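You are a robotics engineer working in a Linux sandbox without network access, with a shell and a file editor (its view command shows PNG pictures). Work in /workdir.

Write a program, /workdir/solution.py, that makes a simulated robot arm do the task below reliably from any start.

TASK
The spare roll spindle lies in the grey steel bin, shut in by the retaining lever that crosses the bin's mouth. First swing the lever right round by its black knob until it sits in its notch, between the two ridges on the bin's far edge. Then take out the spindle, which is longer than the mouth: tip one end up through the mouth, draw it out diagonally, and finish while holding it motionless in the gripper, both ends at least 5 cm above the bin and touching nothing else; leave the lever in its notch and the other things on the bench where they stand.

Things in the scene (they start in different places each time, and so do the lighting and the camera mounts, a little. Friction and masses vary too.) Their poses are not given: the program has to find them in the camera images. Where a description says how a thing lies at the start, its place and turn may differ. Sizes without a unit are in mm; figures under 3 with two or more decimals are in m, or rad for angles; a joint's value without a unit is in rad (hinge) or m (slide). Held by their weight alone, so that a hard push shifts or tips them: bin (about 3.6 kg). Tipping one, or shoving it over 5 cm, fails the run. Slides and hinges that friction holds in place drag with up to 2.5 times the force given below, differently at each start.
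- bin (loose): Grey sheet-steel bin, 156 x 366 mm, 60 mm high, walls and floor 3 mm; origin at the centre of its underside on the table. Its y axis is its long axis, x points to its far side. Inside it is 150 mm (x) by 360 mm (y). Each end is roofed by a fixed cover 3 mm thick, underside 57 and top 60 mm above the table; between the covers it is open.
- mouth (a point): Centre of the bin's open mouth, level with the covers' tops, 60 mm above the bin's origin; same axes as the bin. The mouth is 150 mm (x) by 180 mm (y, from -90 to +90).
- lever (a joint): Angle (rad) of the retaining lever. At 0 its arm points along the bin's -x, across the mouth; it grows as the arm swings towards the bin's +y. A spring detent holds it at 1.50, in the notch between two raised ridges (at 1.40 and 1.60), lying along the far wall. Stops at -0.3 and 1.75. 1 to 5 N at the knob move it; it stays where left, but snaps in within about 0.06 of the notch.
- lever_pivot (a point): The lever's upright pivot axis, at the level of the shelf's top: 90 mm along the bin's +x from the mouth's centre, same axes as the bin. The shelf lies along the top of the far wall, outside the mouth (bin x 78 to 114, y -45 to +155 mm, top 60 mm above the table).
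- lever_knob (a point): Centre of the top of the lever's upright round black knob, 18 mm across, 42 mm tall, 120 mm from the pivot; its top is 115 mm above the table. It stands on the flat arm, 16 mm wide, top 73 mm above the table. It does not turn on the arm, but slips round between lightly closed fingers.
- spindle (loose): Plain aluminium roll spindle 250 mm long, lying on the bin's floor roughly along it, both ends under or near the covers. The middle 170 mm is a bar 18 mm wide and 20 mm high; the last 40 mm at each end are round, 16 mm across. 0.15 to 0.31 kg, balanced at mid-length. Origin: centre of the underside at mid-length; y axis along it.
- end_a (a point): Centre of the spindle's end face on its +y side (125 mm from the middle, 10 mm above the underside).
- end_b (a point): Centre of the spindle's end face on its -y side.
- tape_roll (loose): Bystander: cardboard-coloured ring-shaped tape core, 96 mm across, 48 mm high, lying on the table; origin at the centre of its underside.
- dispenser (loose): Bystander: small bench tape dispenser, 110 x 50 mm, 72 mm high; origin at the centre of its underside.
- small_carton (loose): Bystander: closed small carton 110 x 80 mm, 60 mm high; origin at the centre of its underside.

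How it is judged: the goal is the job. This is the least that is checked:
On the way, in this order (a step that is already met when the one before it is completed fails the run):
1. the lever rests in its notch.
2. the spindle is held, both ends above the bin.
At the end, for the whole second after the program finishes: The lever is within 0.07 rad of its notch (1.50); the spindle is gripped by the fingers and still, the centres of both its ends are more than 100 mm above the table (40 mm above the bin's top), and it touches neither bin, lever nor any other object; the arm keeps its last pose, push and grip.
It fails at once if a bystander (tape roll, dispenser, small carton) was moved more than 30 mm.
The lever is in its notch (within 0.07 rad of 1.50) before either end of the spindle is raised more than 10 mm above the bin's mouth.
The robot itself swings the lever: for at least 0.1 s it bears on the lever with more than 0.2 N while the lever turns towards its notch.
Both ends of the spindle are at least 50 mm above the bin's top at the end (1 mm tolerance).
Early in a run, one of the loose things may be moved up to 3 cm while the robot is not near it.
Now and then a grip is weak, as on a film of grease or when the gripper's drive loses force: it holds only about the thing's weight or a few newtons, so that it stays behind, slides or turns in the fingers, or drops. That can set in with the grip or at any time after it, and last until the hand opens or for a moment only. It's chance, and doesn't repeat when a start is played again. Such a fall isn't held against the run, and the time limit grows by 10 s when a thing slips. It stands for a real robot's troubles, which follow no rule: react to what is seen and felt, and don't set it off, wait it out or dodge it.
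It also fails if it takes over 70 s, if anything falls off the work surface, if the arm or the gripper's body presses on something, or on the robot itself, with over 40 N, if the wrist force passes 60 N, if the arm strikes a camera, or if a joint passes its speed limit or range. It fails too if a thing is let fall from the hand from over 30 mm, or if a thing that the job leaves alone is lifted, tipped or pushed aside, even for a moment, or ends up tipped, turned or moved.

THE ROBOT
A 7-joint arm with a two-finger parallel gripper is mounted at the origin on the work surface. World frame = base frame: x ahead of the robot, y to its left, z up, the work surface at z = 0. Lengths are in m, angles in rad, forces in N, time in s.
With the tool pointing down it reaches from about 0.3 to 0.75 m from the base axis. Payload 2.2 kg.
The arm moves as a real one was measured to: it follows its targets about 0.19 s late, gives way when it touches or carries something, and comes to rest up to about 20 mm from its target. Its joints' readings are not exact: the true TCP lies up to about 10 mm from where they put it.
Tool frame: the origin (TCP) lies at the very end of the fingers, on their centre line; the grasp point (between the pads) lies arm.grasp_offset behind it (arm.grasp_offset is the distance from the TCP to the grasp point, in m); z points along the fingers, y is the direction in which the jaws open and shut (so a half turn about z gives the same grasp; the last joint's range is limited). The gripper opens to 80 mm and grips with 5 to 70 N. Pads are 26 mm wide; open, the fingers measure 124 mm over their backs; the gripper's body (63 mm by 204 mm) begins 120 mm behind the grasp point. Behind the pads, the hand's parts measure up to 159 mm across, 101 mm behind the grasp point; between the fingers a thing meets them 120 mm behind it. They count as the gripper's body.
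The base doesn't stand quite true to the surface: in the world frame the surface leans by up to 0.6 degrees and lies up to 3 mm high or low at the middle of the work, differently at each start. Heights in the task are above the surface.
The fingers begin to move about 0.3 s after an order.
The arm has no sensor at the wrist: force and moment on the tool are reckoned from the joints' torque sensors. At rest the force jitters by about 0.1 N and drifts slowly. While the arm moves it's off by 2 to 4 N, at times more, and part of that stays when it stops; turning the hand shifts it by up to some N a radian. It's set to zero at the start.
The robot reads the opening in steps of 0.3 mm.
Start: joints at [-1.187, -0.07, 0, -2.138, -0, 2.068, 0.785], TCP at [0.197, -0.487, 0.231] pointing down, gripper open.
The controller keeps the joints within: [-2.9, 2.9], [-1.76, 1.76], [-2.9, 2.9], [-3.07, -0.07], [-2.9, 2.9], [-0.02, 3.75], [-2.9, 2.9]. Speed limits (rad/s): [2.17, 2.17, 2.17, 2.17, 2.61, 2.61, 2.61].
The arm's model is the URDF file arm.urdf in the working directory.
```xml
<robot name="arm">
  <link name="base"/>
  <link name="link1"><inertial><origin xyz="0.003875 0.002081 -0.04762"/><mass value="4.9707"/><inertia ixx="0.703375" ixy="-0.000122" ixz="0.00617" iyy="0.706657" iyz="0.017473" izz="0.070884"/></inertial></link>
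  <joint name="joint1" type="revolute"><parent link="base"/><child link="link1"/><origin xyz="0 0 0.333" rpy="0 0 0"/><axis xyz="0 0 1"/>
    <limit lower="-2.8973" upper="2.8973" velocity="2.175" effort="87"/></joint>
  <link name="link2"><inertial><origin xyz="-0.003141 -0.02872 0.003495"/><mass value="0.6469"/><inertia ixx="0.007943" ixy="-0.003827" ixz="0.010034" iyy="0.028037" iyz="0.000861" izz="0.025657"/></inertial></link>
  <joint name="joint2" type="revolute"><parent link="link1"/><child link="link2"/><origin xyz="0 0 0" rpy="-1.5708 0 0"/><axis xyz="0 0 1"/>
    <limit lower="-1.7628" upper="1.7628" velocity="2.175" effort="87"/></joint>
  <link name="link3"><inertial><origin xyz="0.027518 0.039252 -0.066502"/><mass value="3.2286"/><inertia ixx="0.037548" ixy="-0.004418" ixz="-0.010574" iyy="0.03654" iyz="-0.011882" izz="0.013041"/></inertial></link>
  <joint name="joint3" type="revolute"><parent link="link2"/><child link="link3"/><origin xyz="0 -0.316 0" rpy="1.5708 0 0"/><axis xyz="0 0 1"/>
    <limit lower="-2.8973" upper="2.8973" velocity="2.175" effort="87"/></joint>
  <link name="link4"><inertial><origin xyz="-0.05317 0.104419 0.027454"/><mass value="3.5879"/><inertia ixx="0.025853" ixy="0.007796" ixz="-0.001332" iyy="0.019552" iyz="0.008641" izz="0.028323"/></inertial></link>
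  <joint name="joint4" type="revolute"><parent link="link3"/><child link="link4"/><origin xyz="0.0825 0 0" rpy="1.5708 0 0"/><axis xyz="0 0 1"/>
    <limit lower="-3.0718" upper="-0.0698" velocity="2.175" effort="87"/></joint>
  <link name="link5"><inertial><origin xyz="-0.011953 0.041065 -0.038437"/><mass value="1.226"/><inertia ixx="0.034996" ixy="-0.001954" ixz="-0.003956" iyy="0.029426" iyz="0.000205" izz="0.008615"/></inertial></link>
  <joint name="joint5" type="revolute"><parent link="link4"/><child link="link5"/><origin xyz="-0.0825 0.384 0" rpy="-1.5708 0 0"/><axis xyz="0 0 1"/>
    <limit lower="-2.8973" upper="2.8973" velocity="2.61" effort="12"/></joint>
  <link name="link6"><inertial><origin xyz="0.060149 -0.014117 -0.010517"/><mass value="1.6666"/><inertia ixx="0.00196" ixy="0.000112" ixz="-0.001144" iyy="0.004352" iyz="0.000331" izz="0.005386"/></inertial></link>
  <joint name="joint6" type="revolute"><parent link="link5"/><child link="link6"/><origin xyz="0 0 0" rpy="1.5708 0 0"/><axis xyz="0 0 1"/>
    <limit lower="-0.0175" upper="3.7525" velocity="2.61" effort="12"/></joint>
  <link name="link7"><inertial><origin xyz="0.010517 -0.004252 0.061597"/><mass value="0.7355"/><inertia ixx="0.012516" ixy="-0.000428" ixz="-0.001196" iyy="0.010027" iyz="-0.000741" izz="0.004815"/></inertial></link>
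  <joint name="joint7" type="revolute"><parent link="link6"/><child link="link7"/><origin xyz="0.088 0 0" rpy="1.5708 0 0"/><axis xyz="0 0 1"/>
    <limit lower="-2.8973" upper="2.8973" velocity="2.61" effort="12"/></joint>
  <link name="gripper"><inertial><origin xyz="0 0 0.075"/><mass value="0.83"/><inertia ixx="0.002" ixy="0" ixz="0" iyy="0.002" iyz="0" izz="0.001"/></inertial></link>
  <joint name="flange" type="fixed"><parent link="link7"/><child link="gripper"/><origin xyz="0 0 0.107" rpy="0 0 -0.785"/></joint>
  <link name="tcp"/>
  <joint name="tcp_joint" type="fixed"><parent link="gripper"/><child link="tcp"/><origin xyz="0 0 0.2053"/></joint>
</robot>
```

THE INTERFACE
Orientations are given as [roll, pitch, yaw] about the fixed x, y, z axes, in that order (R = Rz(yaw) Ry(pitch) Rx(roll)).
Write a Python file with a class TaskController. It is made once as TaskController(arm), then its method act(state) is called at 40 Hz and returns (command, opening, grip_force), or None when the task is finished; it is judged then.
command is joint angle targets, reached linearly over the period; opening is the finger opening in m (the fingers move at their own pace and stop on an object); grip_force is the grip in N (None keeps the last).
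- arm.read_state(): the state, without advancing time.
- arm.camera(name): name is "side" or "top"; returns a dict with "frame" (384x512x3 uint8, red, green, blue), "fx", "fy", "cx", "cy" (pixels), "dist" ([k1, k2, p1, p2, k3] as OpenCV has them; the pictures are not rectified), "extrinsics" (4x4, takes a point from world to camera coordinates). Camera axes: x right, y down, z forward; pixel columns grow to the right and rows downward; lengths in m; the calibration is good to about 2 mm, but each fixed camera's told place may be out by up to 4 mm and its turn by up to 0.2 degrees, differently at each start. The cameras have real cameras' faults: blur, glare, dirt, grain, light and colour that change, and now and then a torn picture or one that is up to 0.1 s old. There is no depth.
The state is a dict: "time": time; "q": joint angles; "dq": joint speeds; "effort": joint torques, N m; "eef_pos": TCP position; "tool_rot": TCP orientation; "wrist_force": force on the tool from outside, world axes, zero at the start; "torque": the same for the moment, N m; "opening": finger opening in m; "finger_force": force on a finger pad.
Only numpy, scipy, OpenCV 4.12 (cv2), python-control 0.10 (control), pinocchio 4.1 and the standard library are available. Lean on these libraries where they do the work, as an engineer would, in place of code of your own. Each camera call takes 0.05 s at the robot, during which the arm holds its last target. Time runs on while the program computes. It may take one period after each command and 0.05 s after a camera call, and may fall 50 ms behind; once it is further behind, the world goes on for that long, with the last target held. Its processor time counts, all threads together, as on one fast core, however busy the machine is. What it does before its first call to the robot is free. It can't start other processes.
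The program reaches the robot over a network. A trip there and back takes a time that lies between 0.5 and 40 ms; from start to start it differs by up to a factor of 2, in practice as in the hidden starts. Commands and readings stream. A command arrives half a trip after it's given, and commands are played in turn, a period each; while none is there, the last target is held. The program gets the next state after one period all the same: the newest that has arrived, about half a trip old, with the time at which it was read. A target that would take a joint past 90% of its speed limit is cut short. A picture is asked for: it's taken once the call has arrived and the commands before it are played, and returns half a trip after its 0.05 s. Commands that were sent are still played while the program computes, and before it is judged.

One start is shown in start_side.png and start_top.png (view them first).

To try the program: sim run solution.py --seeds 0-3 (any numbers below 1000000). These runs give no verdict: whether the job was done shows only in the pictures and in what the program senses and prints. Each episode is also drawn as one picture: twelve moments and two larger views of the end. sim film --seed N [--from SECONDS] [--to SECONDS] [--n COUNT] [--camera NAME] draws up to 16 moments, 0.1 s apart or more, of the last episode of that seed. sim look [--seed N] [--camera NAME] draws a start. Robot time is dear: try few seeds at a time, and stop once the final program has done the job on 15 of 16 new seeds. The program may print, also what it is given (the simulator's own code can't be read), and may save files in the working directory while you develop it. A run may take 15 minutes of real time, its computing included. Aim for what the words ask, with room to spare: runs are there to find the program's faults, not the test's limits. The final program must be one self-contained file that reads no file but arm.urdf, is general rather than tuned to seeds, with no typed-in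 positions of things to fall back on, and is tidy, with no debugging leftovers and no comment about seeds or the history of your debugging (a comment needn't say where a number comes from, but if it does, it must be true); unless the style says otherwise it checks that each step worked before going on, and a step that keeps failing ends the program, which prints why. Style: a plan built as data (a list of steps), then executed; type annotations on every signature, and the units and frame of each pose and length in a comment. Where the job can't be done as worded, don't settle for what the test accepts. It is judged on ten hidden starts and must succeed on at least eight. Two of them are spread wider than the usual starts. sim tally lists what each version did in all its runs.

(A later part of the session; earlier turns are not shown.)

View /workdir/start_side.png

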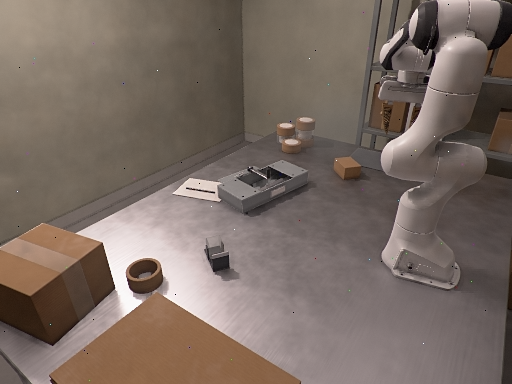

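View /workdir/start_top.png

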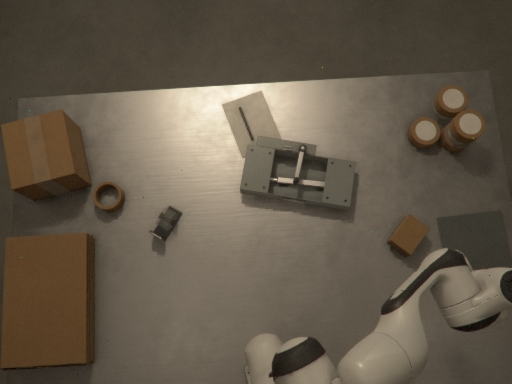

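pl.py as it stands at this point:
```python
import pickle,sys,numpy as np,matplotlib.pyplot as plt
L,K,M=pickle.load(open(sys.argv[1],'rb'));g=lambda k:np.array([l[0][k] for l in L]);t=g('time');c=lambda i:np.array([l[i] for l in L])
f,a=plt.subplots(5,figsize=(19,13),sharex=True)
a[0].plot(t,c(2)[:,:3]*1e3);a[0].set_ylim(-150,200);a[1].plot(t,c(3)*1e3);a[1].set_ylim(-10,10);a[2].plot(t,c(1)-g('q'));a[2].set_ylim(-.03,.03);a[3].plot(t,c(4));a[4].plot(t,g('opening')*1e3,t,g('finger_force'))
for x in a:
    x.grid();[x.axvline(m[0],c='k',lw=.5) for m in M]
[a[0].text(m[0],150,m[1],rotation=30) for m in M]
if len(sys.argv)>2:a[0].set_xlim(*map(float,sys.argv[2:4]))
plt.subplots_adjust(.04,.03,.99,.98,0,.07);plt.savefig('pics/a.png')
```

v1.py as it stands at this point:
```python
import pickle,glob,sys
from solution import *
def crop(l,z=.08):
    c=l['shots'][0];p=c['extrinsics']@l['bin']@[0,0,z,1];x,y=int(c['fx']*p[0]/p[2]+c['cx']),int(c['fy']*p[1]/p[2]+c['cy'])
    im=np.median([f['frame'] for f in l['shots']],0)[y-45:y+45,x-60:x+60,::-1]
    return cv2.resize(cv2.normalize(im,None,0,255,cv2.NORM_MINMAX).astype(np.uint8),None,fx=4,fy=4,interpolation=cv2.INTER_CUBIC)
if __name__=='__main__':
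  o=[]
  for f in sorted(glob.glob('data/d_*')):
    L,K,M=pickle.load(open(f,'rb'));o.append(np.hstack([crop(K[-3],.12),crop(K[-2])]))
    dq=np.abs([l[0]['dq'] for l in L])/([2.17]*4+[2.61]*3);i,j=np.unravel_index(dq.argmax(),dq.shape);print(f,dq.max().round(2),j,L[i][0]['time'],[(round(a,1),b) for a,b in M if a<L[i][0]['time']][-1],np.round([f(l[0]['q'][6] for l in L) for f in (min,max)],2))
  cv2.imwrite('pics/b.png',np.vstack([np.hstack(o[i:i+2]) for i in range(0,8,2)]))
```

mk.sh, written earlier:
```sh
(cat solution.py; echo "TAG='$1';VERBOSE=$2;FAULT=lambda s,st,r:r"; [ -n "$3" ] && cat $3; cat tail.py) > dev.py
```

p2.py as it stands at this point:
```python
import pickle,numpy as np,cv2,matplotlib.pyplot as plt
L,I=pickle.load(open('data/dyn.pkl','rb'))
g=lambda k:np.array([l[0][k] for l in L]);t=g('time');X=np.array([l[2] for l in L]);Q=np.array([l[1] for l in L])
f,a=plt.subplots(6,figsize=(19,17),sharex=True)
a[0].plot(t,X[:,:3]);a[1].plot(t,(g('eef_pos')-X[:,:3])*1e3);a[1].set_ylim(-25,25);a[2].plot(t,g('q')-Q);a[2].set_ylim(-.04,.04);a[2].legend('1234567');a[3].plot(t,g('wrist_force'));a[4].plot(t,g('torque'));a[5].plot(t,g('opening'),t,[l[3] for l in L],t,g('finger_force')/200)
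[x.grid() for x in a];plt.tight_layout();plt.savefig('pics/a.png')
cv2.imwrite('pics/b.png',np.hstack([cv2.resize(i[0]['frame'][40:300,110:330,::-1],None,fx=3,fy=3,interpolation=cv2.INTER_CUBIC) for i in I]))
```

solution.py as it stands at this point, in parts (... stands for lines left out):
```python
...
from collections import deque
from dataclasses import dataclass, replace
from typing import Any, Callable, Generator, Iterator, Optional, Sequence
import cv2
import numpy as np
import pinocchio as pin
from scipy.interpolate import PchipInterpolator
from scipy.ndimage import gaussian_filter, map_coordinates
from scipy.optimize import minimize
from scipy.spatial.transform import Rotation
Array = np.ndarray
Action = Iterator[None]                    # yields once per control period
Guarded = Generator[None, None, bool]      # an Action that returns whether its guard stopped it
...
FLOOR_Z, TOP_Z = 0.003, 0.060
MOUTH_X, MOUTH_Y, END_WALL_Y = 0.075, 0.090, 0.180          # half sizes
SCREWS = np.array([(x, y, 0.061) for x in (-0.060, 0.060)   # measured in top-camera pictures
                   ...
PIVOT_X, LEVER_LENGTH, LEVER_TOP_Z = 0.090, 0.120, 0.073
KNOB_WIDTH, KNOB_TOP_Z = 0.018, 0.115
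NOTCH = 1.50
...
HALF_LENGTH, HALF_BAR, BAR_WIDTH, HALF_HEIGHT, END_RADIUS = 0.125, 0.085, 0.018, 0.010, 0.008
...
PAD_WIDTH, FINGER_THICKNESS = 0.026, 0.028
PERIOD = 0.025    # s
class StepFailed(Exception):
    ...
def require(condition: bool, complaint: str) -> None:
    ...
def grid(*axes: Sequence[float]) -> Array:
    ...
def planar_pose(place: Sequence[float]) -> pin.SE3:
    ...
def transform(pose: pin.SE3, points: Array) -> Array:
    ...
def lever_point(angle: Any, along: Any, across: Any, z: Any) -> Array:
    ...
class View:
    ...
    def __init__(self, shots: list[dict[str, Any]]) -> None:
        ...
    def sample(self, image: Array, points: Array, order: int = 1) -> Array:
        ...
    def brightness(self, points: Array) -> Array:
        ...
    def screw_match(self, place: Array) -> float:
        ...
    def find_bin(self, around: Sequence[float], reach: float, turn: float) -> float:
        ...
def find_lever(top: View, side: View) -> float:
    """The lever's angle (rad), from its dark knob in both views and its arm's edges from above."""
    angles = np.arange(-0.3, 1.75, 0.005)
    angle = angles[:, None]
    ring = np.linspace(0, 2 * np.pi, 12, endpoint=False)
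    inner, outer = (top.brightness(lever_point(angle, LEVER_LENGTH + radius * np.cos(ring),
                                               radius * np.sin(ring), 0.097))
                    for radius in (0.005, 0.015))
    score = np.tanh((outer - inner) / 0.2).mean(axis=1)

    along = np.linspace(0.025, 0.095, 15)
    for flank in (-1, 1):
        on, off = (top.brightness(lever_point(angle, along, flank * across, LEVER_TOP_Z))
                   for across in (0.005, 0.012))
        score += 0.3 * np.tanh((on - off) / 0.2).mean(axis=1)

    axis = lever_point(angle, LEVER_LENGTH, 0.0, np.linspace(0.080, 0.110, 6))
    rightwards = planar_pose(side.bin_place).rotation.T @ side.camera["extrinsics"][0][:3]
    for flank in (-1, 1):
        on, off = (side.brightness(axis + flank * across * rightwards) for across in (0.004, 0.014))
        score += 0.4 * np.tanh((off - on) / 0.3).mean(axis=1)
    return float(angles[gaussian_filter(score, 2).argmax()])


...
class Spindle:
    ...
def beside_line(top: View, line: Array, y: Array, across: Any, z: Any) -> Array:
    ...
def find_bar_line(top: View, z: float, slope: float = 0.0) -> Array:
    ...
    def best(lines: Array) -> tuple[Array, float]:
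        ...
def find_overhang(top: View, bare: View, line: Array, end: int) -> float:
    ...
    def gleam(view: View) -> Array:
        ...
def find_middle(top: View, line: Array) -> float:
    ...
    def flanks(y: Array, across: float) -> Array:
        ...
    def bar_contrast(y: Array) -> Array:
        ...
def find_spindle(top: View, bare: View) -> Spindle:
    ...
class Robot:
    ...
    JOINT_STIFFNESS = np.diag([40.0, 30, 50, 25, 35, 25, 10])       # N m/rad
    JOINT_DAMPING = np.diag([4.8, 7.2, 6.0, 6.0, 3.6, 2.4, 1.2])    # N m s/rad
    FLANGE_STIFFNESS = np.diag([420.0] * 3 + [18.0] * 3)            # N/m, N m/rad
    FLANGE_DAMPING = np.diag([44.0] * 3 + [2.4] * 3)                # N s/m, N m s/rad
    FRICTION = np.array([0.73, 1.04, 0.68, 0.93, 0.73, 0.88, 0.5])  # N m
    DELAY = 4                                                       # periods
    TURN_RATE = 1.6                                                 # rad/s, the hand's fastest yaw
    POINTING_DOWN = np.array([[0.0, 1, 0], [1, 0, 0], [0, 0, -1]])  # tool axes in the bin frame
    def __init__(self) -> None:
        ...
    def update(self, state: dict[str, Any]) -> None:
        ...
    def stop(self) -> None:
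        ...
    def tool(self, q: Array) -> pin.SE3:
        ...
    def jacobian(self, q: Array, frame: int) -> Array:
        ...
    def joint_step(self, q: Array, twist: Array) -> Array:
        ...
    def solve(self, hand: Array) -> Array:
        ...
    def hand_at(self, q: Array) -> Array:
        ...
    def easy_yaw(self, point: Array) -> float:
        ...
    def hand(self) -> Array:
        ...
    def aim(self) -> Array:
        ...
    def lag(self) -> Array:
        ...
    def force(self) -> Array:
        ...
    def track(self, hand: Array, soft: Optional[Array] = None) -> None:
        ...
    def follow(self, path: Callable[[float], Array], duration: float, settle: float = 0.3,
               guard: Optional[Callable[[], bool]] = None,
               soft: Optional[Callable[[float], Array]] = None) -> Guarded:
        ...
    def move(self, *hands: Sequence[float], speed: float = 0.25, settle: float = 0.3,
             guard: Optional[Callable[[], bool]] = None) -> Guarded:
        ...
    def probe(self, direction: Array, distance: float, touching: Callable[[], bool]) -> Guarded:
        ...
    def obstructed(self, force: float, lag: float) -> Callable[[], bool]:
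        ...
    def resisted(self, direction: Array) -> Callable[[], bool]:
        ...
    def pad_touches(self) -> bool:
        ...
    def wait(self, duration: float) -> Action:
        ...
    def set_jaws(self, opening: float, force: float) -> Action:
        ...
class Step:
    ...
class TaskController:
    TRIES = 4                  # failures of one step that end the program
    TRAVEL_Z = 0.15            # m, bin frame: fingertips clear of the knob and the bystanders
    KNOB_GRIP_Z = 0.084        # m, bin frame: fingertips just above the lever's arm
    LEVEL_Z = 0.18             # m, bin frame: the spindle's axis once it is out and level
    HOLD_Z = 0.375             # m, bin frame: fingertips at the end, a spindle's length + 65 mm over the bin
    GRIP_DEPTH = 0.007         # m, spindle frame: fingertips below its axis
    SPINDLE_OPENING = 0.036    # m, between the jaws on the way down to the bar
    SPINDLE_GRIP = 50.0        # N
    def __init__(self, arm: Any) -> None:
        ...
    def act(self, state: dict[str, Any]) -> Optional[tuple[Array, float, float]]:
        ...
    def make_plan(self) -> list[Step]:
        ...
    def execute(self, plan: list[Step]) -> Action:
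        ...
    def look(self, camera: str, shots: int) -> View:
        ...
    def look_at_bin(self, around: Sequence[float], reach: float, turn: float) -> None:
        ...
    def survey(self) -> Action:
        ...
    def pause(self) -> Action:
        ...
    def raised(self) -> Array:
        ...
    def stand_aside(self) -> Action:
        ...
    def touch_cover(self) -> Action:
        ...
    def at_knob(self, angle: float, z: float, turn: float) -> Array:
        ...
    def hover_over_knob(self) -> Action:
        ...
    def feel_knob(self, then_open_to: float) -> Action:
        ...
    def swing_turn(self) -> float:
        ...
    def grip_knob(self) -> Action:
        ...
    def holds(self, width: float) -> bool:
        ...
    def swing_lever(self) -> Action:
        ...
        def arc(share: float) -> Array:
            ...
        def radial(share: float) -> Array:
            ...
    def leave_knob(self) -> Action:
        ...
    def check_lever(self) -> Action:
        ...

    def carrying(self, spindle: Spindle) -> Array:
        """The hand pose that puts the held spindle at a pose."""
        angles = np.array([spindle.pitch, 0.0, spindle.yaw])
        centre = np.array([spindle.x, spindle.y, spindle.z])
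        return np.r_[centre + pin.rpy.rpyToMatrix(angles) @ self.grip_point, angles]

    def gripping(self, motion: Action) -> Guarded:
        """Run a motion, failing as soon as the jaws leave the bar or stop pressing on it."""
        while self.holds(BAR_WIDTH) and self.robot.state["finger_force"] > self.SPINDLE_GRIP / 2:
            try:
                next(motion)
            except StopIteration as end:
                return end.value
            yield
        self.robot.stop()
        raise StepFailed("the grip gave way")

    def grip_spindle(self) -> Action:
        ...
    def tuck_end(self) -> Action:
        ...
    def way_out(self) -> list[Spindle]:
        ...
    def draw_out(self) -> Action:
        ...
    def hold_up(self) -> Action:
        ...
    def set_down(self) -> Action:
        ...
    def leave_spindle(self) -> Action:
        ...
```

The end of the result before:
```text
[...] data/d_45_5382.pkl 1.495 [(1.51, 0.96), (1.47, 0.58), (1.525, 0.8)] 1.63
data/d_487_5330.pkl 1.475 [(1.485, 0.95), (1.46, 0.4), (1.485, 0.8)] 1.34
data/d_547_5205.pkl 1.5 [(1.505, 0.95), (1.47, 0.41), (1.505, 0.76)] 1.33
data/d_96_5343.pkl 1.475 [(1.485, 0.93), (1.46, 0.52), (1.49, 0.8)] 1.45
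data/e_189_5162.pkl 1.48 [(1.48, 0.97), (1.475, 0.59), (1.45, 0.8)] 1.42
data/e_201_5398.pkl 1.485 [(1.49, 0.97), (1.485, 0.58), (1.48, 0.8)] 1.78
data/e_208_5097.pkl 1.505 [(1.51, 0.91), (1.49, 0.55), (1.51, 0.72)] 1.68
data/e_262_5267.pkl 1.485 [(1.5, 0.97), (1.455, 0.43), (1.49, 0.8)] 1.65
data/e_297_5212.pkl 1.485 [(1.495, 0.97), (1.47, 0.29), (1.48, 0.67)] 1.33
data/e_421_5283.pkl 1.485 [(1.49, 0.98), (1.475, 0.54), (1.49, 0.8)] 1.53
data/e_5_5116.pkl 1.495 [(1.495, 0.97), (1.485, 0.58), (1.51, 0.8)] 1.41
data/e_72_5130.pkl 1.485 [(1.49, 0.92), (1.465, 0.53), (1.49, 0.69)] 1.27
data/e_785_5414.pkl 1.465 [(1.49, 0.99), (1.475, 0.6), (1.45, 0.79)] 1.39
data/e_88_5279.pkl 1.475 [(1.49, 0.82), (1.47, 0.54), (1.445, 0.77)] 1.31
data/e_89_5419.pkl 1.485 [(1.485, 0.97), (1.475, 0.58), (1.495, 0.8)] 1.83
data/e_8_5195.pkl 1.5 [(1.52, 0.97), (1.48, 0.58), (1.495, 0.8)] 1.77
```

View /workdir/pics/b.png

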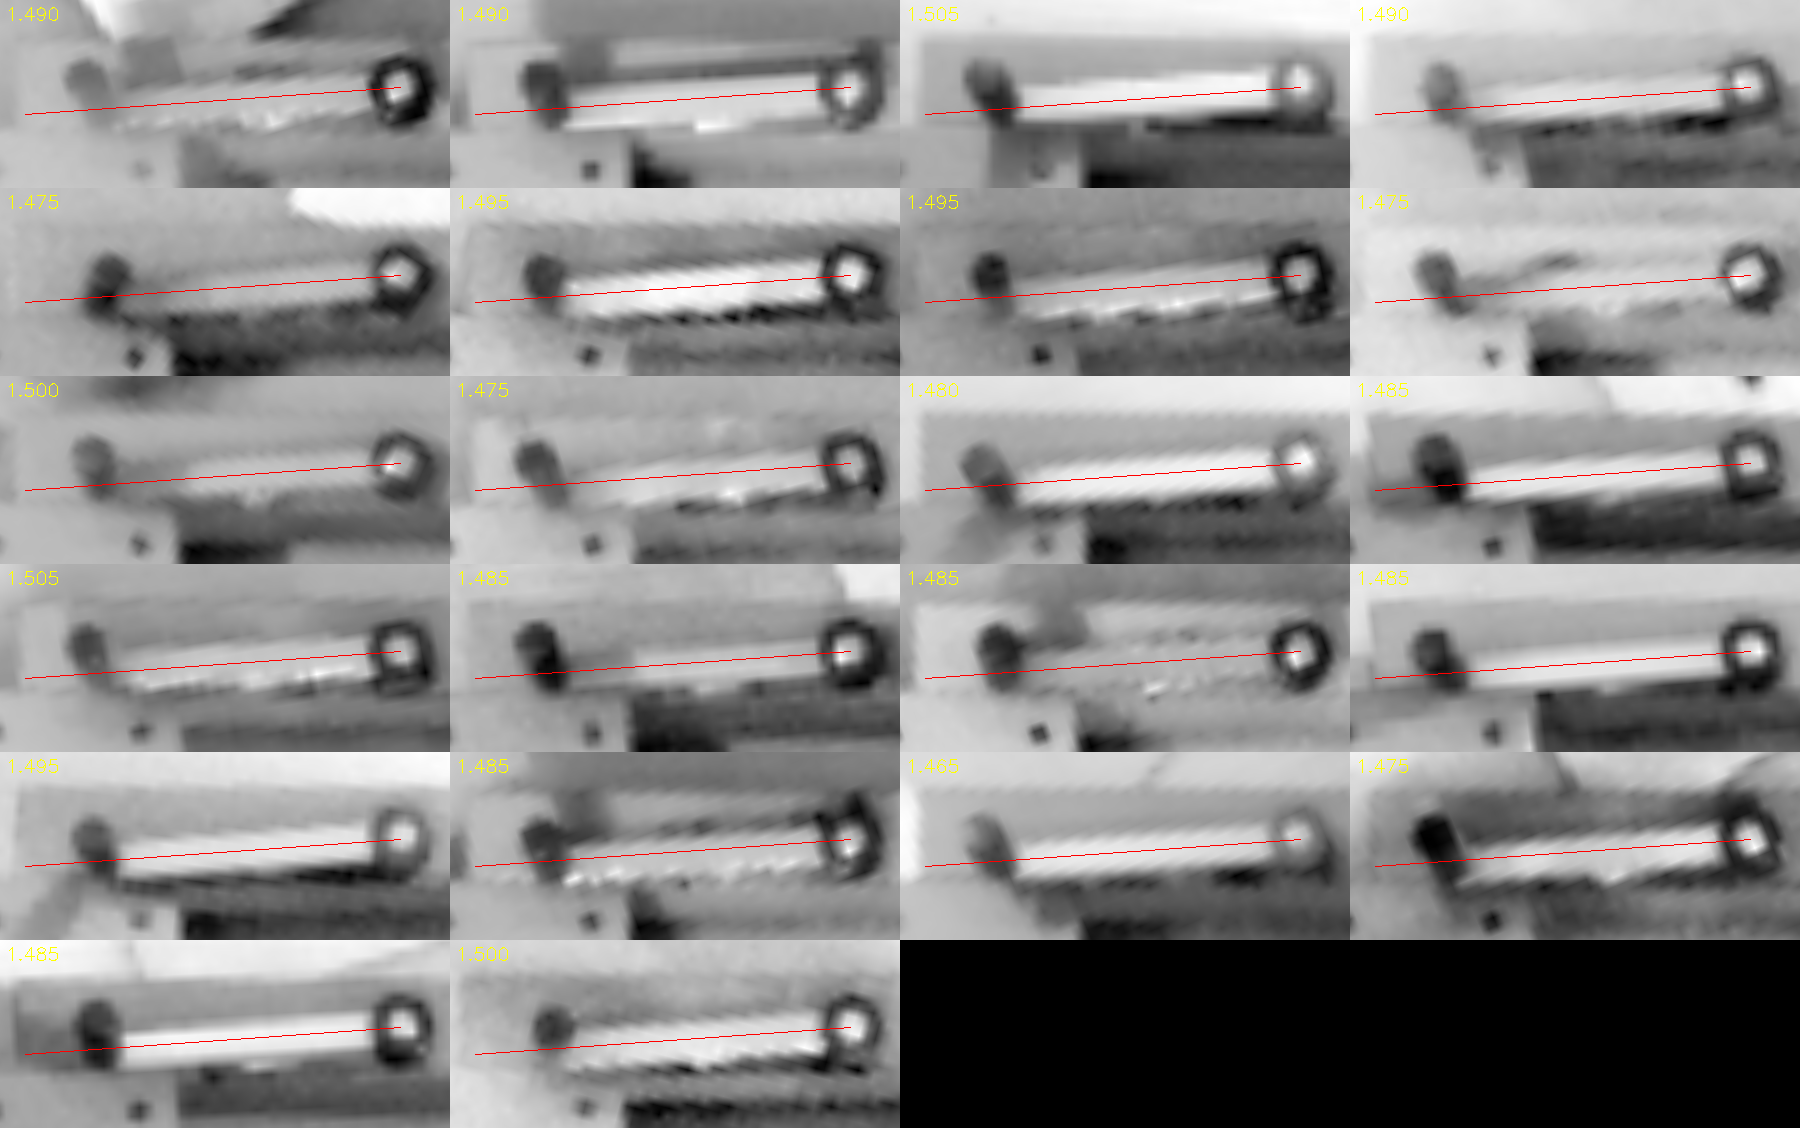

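```bash
cd /workdir; grep -c "def gripping" solution.py; python - <<'E'
s=open('solution.py').read()
def R(a,b):
    global s
    assert s.count(a)==1,a
    s=s.replace(a,b)
R('''    """The lever's angle (rad), from its dark knob in both views and its arm's edges from above."""''',
'''    """The lever's angle (rad): roughly from its bright arm and its dark knob in both views,
    then finely from the knob as seen from above."""''')
R('''    score = np.tanh((outer - inner) / 0.2).mean(axis=1)

''','''    knob = gaussian_filter(np.tanh((outer - inner) / 0.2).mean(axis=1), 2)

    score = knob.copy()
''')
R('''    return float(angles[gaussian_filter(score, 2).argmax()])
''','''    near = np.abs(angles - angles[score.argmax()]) < 0.03
    return float(angles[near][knob[near].argmax()])
''')
open('solution.py','w').write(s)
E
cat > inj.py <<'E'
_B0=TaskController
class TaskController(_B0):
    def make_plan(s):
        s.used=set();return super().make_plan()
    def case(s):
        k='%d_%d'%tuple(abs(s.looks[0]['shots'][0]['extrinsics'][:2,3]*1e4))
        return CASES[k]
    def once(s,k):
        if k in s.case() and k not in s.used: s.used.add(k);print('INJECT',k,s.case()[k]);return True
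    def survey(s):
        yield from super().survey()
        if s.once('stale'):
            d=np.array(s.case()['stale'])
            for c in('top','side'): s.views[c].bin_place=s.views[c].bin_place+d
            s.robot.bin=planar_pose(s.views['top'].bin_place)
    def swing_lever(s):
        if not s.once('short'): yield from super().swing_lever();return
        t0=s.robot.state['time']
        for _ in super().swing_lever():
            yield
            if s.robot.state['time']-t0>s.case()['short']: s.robot.stop();raise StepFailed('injected')
    def tuck_end(s):
        if s.once('wall'):
            yield from s.robot.move(s.carrying(Spindle(s.case()['wall'],0,.016,0,0)),speed=.05);raise StepFailed('injected')
        yield from super().tuck_end()
    def draw_out(s):
        if not hasattr(s,'td'): s.td=s.robot.state['time']
        print('   draw from',np.round(list(vars(s.spindle).values()),3))
        yield from super().draw_out()
def FAULT(s,st,r):
    if not hasattr(s,'td') or 'over' in s.used: return r
    if r[1]>0: s.used.add('over');return r
    c=s.case();t=st['time']-s.td
    if 'drop' in c and c['drop']<t<c['drop']+.35: s.once('drop');return r[0],.024,r[2]
    if 'weak' in c and c['weak'][0]<t: s.once('weak');return r[0],r[1],c['weak'][1]
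    return r
CASES={'72_5130':dict(drop=1.7,stale=(.02,-.02,0)),'421_5283':dict(drop=5.6),'262_5267':dict(weak=(5.5,12),stale=(0,.009,0)),'189_5162':dict(short=1.6,weak=(2.8,10)),
'89_5419':dict(wall=.048),'297_5212':dict(wall=-.048),'208_5097':dict(weak=(1.0,8)),'201_5398':dict(drop=3.3)}
E
bash mk.sh f 0 inj.py; for r in 10 12-13 15-19; do sim run dev.py --seeds $r | grep -v printed; done
```

```text
1
seed 10: ran (55.24 s, 0.07 s of it while the program computed)
  peaks (forces smoothed over 0.04 s; joint_speed as a share of its limit): {'wrist_N': 8.98, 'joint_speed': 0.61}
    INJECT stale (0.02, -0.02, 0)
    7.6 s: 'hover over the knob' failed: the bin has moved
       draw from [ 0.    -0.046  0.021  0.     0.   ]
    INJECT drop 1.7
    39.9 s: 'draw it out' failed: the grip gave way
       draw from [ 0.001  0.037  0.05   0.315 -0.025]
    Done: the lever is in its notch and the spindle is held above the bin.
    log 72_5130 lever 1.49 gp [ 0.   0.  -6.5] sp [ 0.001  0.037  0.05   0.315 -0.025] bin [ 0.51 -0.04 -0.32]
seed 10 drawn, picture: /workdir/pics/film_36_10.png
1 run
seed 12: ran (55.97 s, 0.1 s of it while the program computed)
  peaks (forces smoothed over 0.04 s; joint_speed as a share of its limit): {'wrist_N': 7.77, 'joint_speed': 0.61}
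       draw from [ 0.    -0.046  0.021  0.     0.   ]
    INJECT drop 5.6
    36.1 s: 'hold it up' failed: the grip gave way
    43.0 s: 'grip the spindle' failed: a finger came down on something
       draw from [-0.002  0.002  0.068  0.     0.005]
    Done: the lever is in its notch and the spindle is held above the bin.
    log 421_5283 lever 1.49 gp [ 0.   0.  -4.2] sp [-0.002  0.002  0.068  0.     0.005] bin [ 0.53  0.18 -0.14]
seed 13: ran (63.58 s, 0.16 s of it while the program computed)
  peaks (forces smoothed over 0.04 s; joint_speed as a share of its limit): {'wrist_N': 7.58, 'joint_speed': 0.62}
    INJECT stale (0, 0.009, 0)
    8.0 s: 'hover over the knob' failed: the bin has moved
       draw from [0.    0.046 0.021 0.    0.   ]
    INJECT weak (5.5, 12)
    45.4 s: 'hold it up' failed: the grip gave way
       draw from [ 0.     0.     0.068  0.    -0.01 ]
    Done: the lever is in its notch and the spindle is held above the bin.
    log 262_5267 lever 1.505 gp [ 0.   0.  -6.8] sp [ 0.     0.     0.068  0.    -0.01 ] bin [ 0.61  0.08 -0.1 ]
seed 12 drawn, picture: /workdir/pics/film_38_12.png
seed 13 drawn, picture: /workdir/pics/film_38_13.png
2 run
seed 15: ran (75.45 s, 0.22 s of it while the program computed)
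  peaks (forces smoothed over 0.04 s; joint_speed as a share of its limit): {'wrist_N': 9.23, 'joint_speed': 0.61}
    INJECT short 1.6
    16.1 s: 'swing the lever' failed: injected
    20.1 s: 'check the lever' failed: the lever stands at 0.98 rad
       draw from [ 0.    -0.046  0.021  0.     0.   ]
    INJECT weak (2.8, 10)
    47.2 s: 'draw it out' failed: the grip gave way
       draw from [ 0.003  0.031  0.048  0.305 -0.035]
    58.4 s: 'draw it out' failed: the grip gave way
       draw from [ 0.007  0.031  0.048  0.305 -0.075]
    Done: the lever is in its notch and the spindle is held above the bin.
    log 189_5162 lever 1.495 gp [ 0.   0.  -6.9] sp [ 0.007  0.031  0.048  0.305 -0.075] bin [ 0.5   0.09 -0.45]
seed 16: ran (53.71 s, 0.1 s of it while the program computed)
  peaks (forces smoothed over 0.04 s; joint_speed as a share of its limit): {'wrist_N': 10.54, 'joint_speed': 0.61}
    INJECT wall 0.048
    32.5 s: 'tuck one end' failed: injected
       draw from [ 0.    -0.046  0.021  0.     0.   ]
    Done: the lever is in its notch and the spindle is held above the bin.
    log 89_5419 lever 1.485 gp [ 0.  -5.4 -5.1] sp [ 0.    -0.046  0.021  0.     0.   ] bin [ 0.6  -0.04  0.03]
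seed 17: ran (48.38 s, 0.12 s of it while the program computed)
  peaks (forces smoothed over 0.04 s; joint_speed as a share of its limit): {'wrist_N': 7.9, 'joint_speed': 0.61}
    INJECT wall -0.048
    27.8 s: 'tuck one end' failed: injected
       draw from [0.    0.046 0.021 0.    0.   ]
    Done: the lever is in its notch and the spindle is held above the bin.
    log 297_5212 lever 1.505 gp [ 0.   4.6 -1.7] sp [0.    0.046 0.021 0.    0.   ] bin [ 0.52 -0.14 -0.33]
seed 18: ran (53.01 s, 0.1 s of it while the program computed)
  peaks (forces smoothed over 0.04 s; joint_speed as a share of its limit): {'wrist_N': 8.05, 'joint_speed': 0.61}
       draw from [0.    0.046 0.021 0.    0.   ]
    INJECT weak (1.0, 8)
    31.5 s: 'draw it out' failed: the grip gave way
       draw from [0.    0.046 0.021 0.    0.   ]
    Done: the lever is in its notch and the spindle is held above the bin.
    log 208_5097 lever 1.51 gp [ 0.   2.5 -6.5] sp [0.    0.046 0.021 0.    0.   ] bin [ 0.48  0.05 -0.15]
seed 19: ran (47.85 s, 0.05 s of it while the program computed)
  peaks (forces smoothed over 0.04 s; joint_speed as a share of its limit): {'wrist_N': 7.34, 'joint_speed': 0.61}
       draw from [0.    0.046 0.021 0.    0.   ]
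    INJECT drop 3.3
    34.3 s: 'draw it out' failed: the grip gave way
       draw from [ 0.    -0.005  0.068  0.     0.01 ]
    Done: the lever is in its notch and the spindle is held above the bin.
    log 201_5398 lever 1.495 gp [ 0.   0.  -6.7] sp [ 0.    -0.005  0.068  0.     0.01 ] bin [ 0.62  0.06 -0.24]
seed 15 drawn, picture: /workdir/pics/film_43_15.png
seed 16 drawn, picture: /workdir/pics/film_43_16.png
seed 17 drawn, picture: /workdir/pics/film_43_17.png
seed 18 drawn, picture: /workdir/pics/film_43_18.png
seed 19 drawn, picture: /workdir/pics/film_43_19.png
5 run
```

```bash
cd /workdir; python pl.py data/f_189_5162.pkl 44 75; cat > t5.py <<'E'
from v1 import *
np.set_printoptions(suppress=True,precision=3,linewidth=200)
for f,a,b in(('f_421_5283',42.6,43.3),('f_297_5212',35.5,37.6)):
    L,K,M=pickle.load(open(f'data/{f}.pkl','rb'));print(f)
    for l in L[::3]:
        if a<l[0]['time']<b:print(round(l[0]['time'],2),l[2],l[4].round(1),round(l[0]['finger_force'],1),round(l[0]['opening'],4))
o=[]
for f in sorted(glob.glob('data/f_*')):
    L,K,M=pickle.load(open(f,'rb'))
    for k in [k for k in K if k['cam']=='top' and k['step']=='check the lever'][1:]:
        im=crop(k);cv2.putText(im,f[7:-4]+' %.0f'%k['t'],(5,20),0,.6,(0,255,255));o.append(im)
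o+=[o[0]*0]*3;cv2.imwrite('pics/b.png',np.vstack([np.hstack(o[i:i+4]) for i in range(0,len(o)-3,4)]))
E
python t5.py
```

View /workdir/pics/a.png

View /workdir/pics/b.png

```text
f_421_5283
42.63 [-0.003  0.001  0.095 -0.     0.001  0.003] [ 0.2 -0.6  0.6] 0.0 0.036
42.71 [-0.003  0.001  0.089 -0.     0.001  0.003] [1.5 0.3 0.5] 0.0 0.036
42.78 [-0.003  0.001  0.083 -0.     0.     0.003] [-0.7  0.8  0.5] 0.0 0.036
42.86 [-0.003  0.001  0.078 -0.     0.     0.003] [ 0.7  0.3 -0.5] 0.0 0.036
42.93 [-0.002  0.001  0.074  0.    -0.     0.003] [ 1.3 -0.2 -0.7] 0.0 0.036
43.01 [-0.002  0.001  0.07   0.001 -0.002  0.004] [ 2.1 -0.6 -0.7] 0.4 0.036
43.08 [-0.001  0.001  0.067  0.001 -0.003  0.004] [ 2.7  0.  -0.7] 0.6 0.036
43.16 [-0.002  0.001  0.067  0.001 -0.003  0.004] [ 1.  -0.1 -0.7] 0.1 0.036
43.23 [-0.001  0.001  0.067  0.001 -0.003  0.004] [ 0.7  0.2 -0.8] 0.0 0.036
f_297_5212
35.56 [-0.037  0.001  0.023 -0.002  0.33   0.005] [ 0.6 -3.2  2.5] 0.0 0.036
35.63 [-0.039  0.     0.018 -0.002  0.33   0.005] [ 0.6 -3.3  2. ] 0.0 0.036
35.71 [-0.04   0.     0.014 -0.002  0.33   0.005] [ 0.5 -2.4  2. ] 0.0 0.036
35.78 [-0.041  0.     0.011 -0.002  0.33   0.005] [ 0.2 -3.3  2. ] 0.0 0.036
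35.86 [-0.042  0.     0.008 -0.002  0.329  0.005] [ 0.6 -2.5  6.4] 3.1 0.036
35.93 [-0.042  0.     0.009 -0.002  0.329  0.005] [-0.8 -3.1  5.8] 1.9 0.036
36.01 [-0.042  0.     0.009 -0.002  0.328  0.005] [-1.3 -3.4  4.9] 1.7 0.036
36.08 [-0.042  0.     0.009 -0.002  0.328  0.005] [-1.1 -3.3  4.4] 1.6 0.036
36.16 [-0.042  0.     0.009 -0.002  0.328  0.005] [-1.2 -3.4  4.5] 1.6 0.036
36.23 [-0.042  0.     0.009 -0.002  0.328  0.005] [-0.5 -2.9  0.9] 0.0 0.0318
36.31 [-0.042  0.     0.009 -0.002  0.328  0.005] [-0.4 -2.9  1.2] 0.0 0.0251
36.38 [-0.042  0.     0.009 -0.002  0.328  0.005] [-0.7 -3.1  9.2] 33.8 0.018
36.46 [-0.04   0.     0.01  -0.002  0.325  0.005] [ 0.6 -2.6  3.6] 47.5 0.0164
36.53 [-0.04   0.     0.011 -0.002  0.324  0.005] [ 0.  -2.8  1.8] 47.6 0.0164
36.61 [-0.04   0.     0.011 -0.002  0.324  0.005] [ 0.1 -2.6  1.8] 47.6 0.0164
36.68 [-0.04   0.     0.011 -0.002  0.324  0.005] [ 0.1 -2.6  1.7] 47.6 0.0164
36.76 [-0.04   0.     0.011 -0.002  0.324  0.005] [ 0.  -2.3 -0.3] 47.4 0.0164
36.83 [-0.04   0.     0.011 -0.002  0.323  0.005] [-0.2 -2.4 -0.8] 47.5 0.0164
36.91 [-0.04   0.     0.012 -0.002  0.322  0.005] [-1.2 -2.8 -1.6] 47.7 0.0162
36.98 [-0.039  0.     0.012 -0.002  0.322  0.005] [-1.7 -3.4 -1.8] 47.7 0.0162
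37.06 [-0.039  0.001  0.012 -0.002  0.321  0.005] [-1.5 -3.4 -2. ] 47.6 0.0162
37.13 [-0.039  0.002  0.013 -0.002  0.316  0.007] [-0.6 -3.1 -1.9] 47.7 0.0162
37.21 [-0.036  0.003  0.015 -0.001  0.301  0.01 ] [-0.3 -2.8 -2.2] 47.7 0.0162
37.28 [-0.032  0.005  0.016 -0.     0.276  0.014] [ 0.1 -2.1  0.1] 47.7 0.0162
37.36 [-0.028  0.008  0.017 -0.     0.243  0.014] [ 0.8 -5.   0.2] 47.6 0.0162
37.43 [-0.025  0.011  0.018 -0.     0.207  0.012] [ 0.3 -4.4 -2.3] 47.6 0.0162
37.51 [-0.021  0.015  0.018 -0.     0.169  0.009] [ 0.8 -3.7  0.1] 47.6 0.0162
37.58 [-0.017  0.018  0.018  0.     0.13   0.006] [ 0.6 -4.1 -2.1] 47.6 0.0162
```

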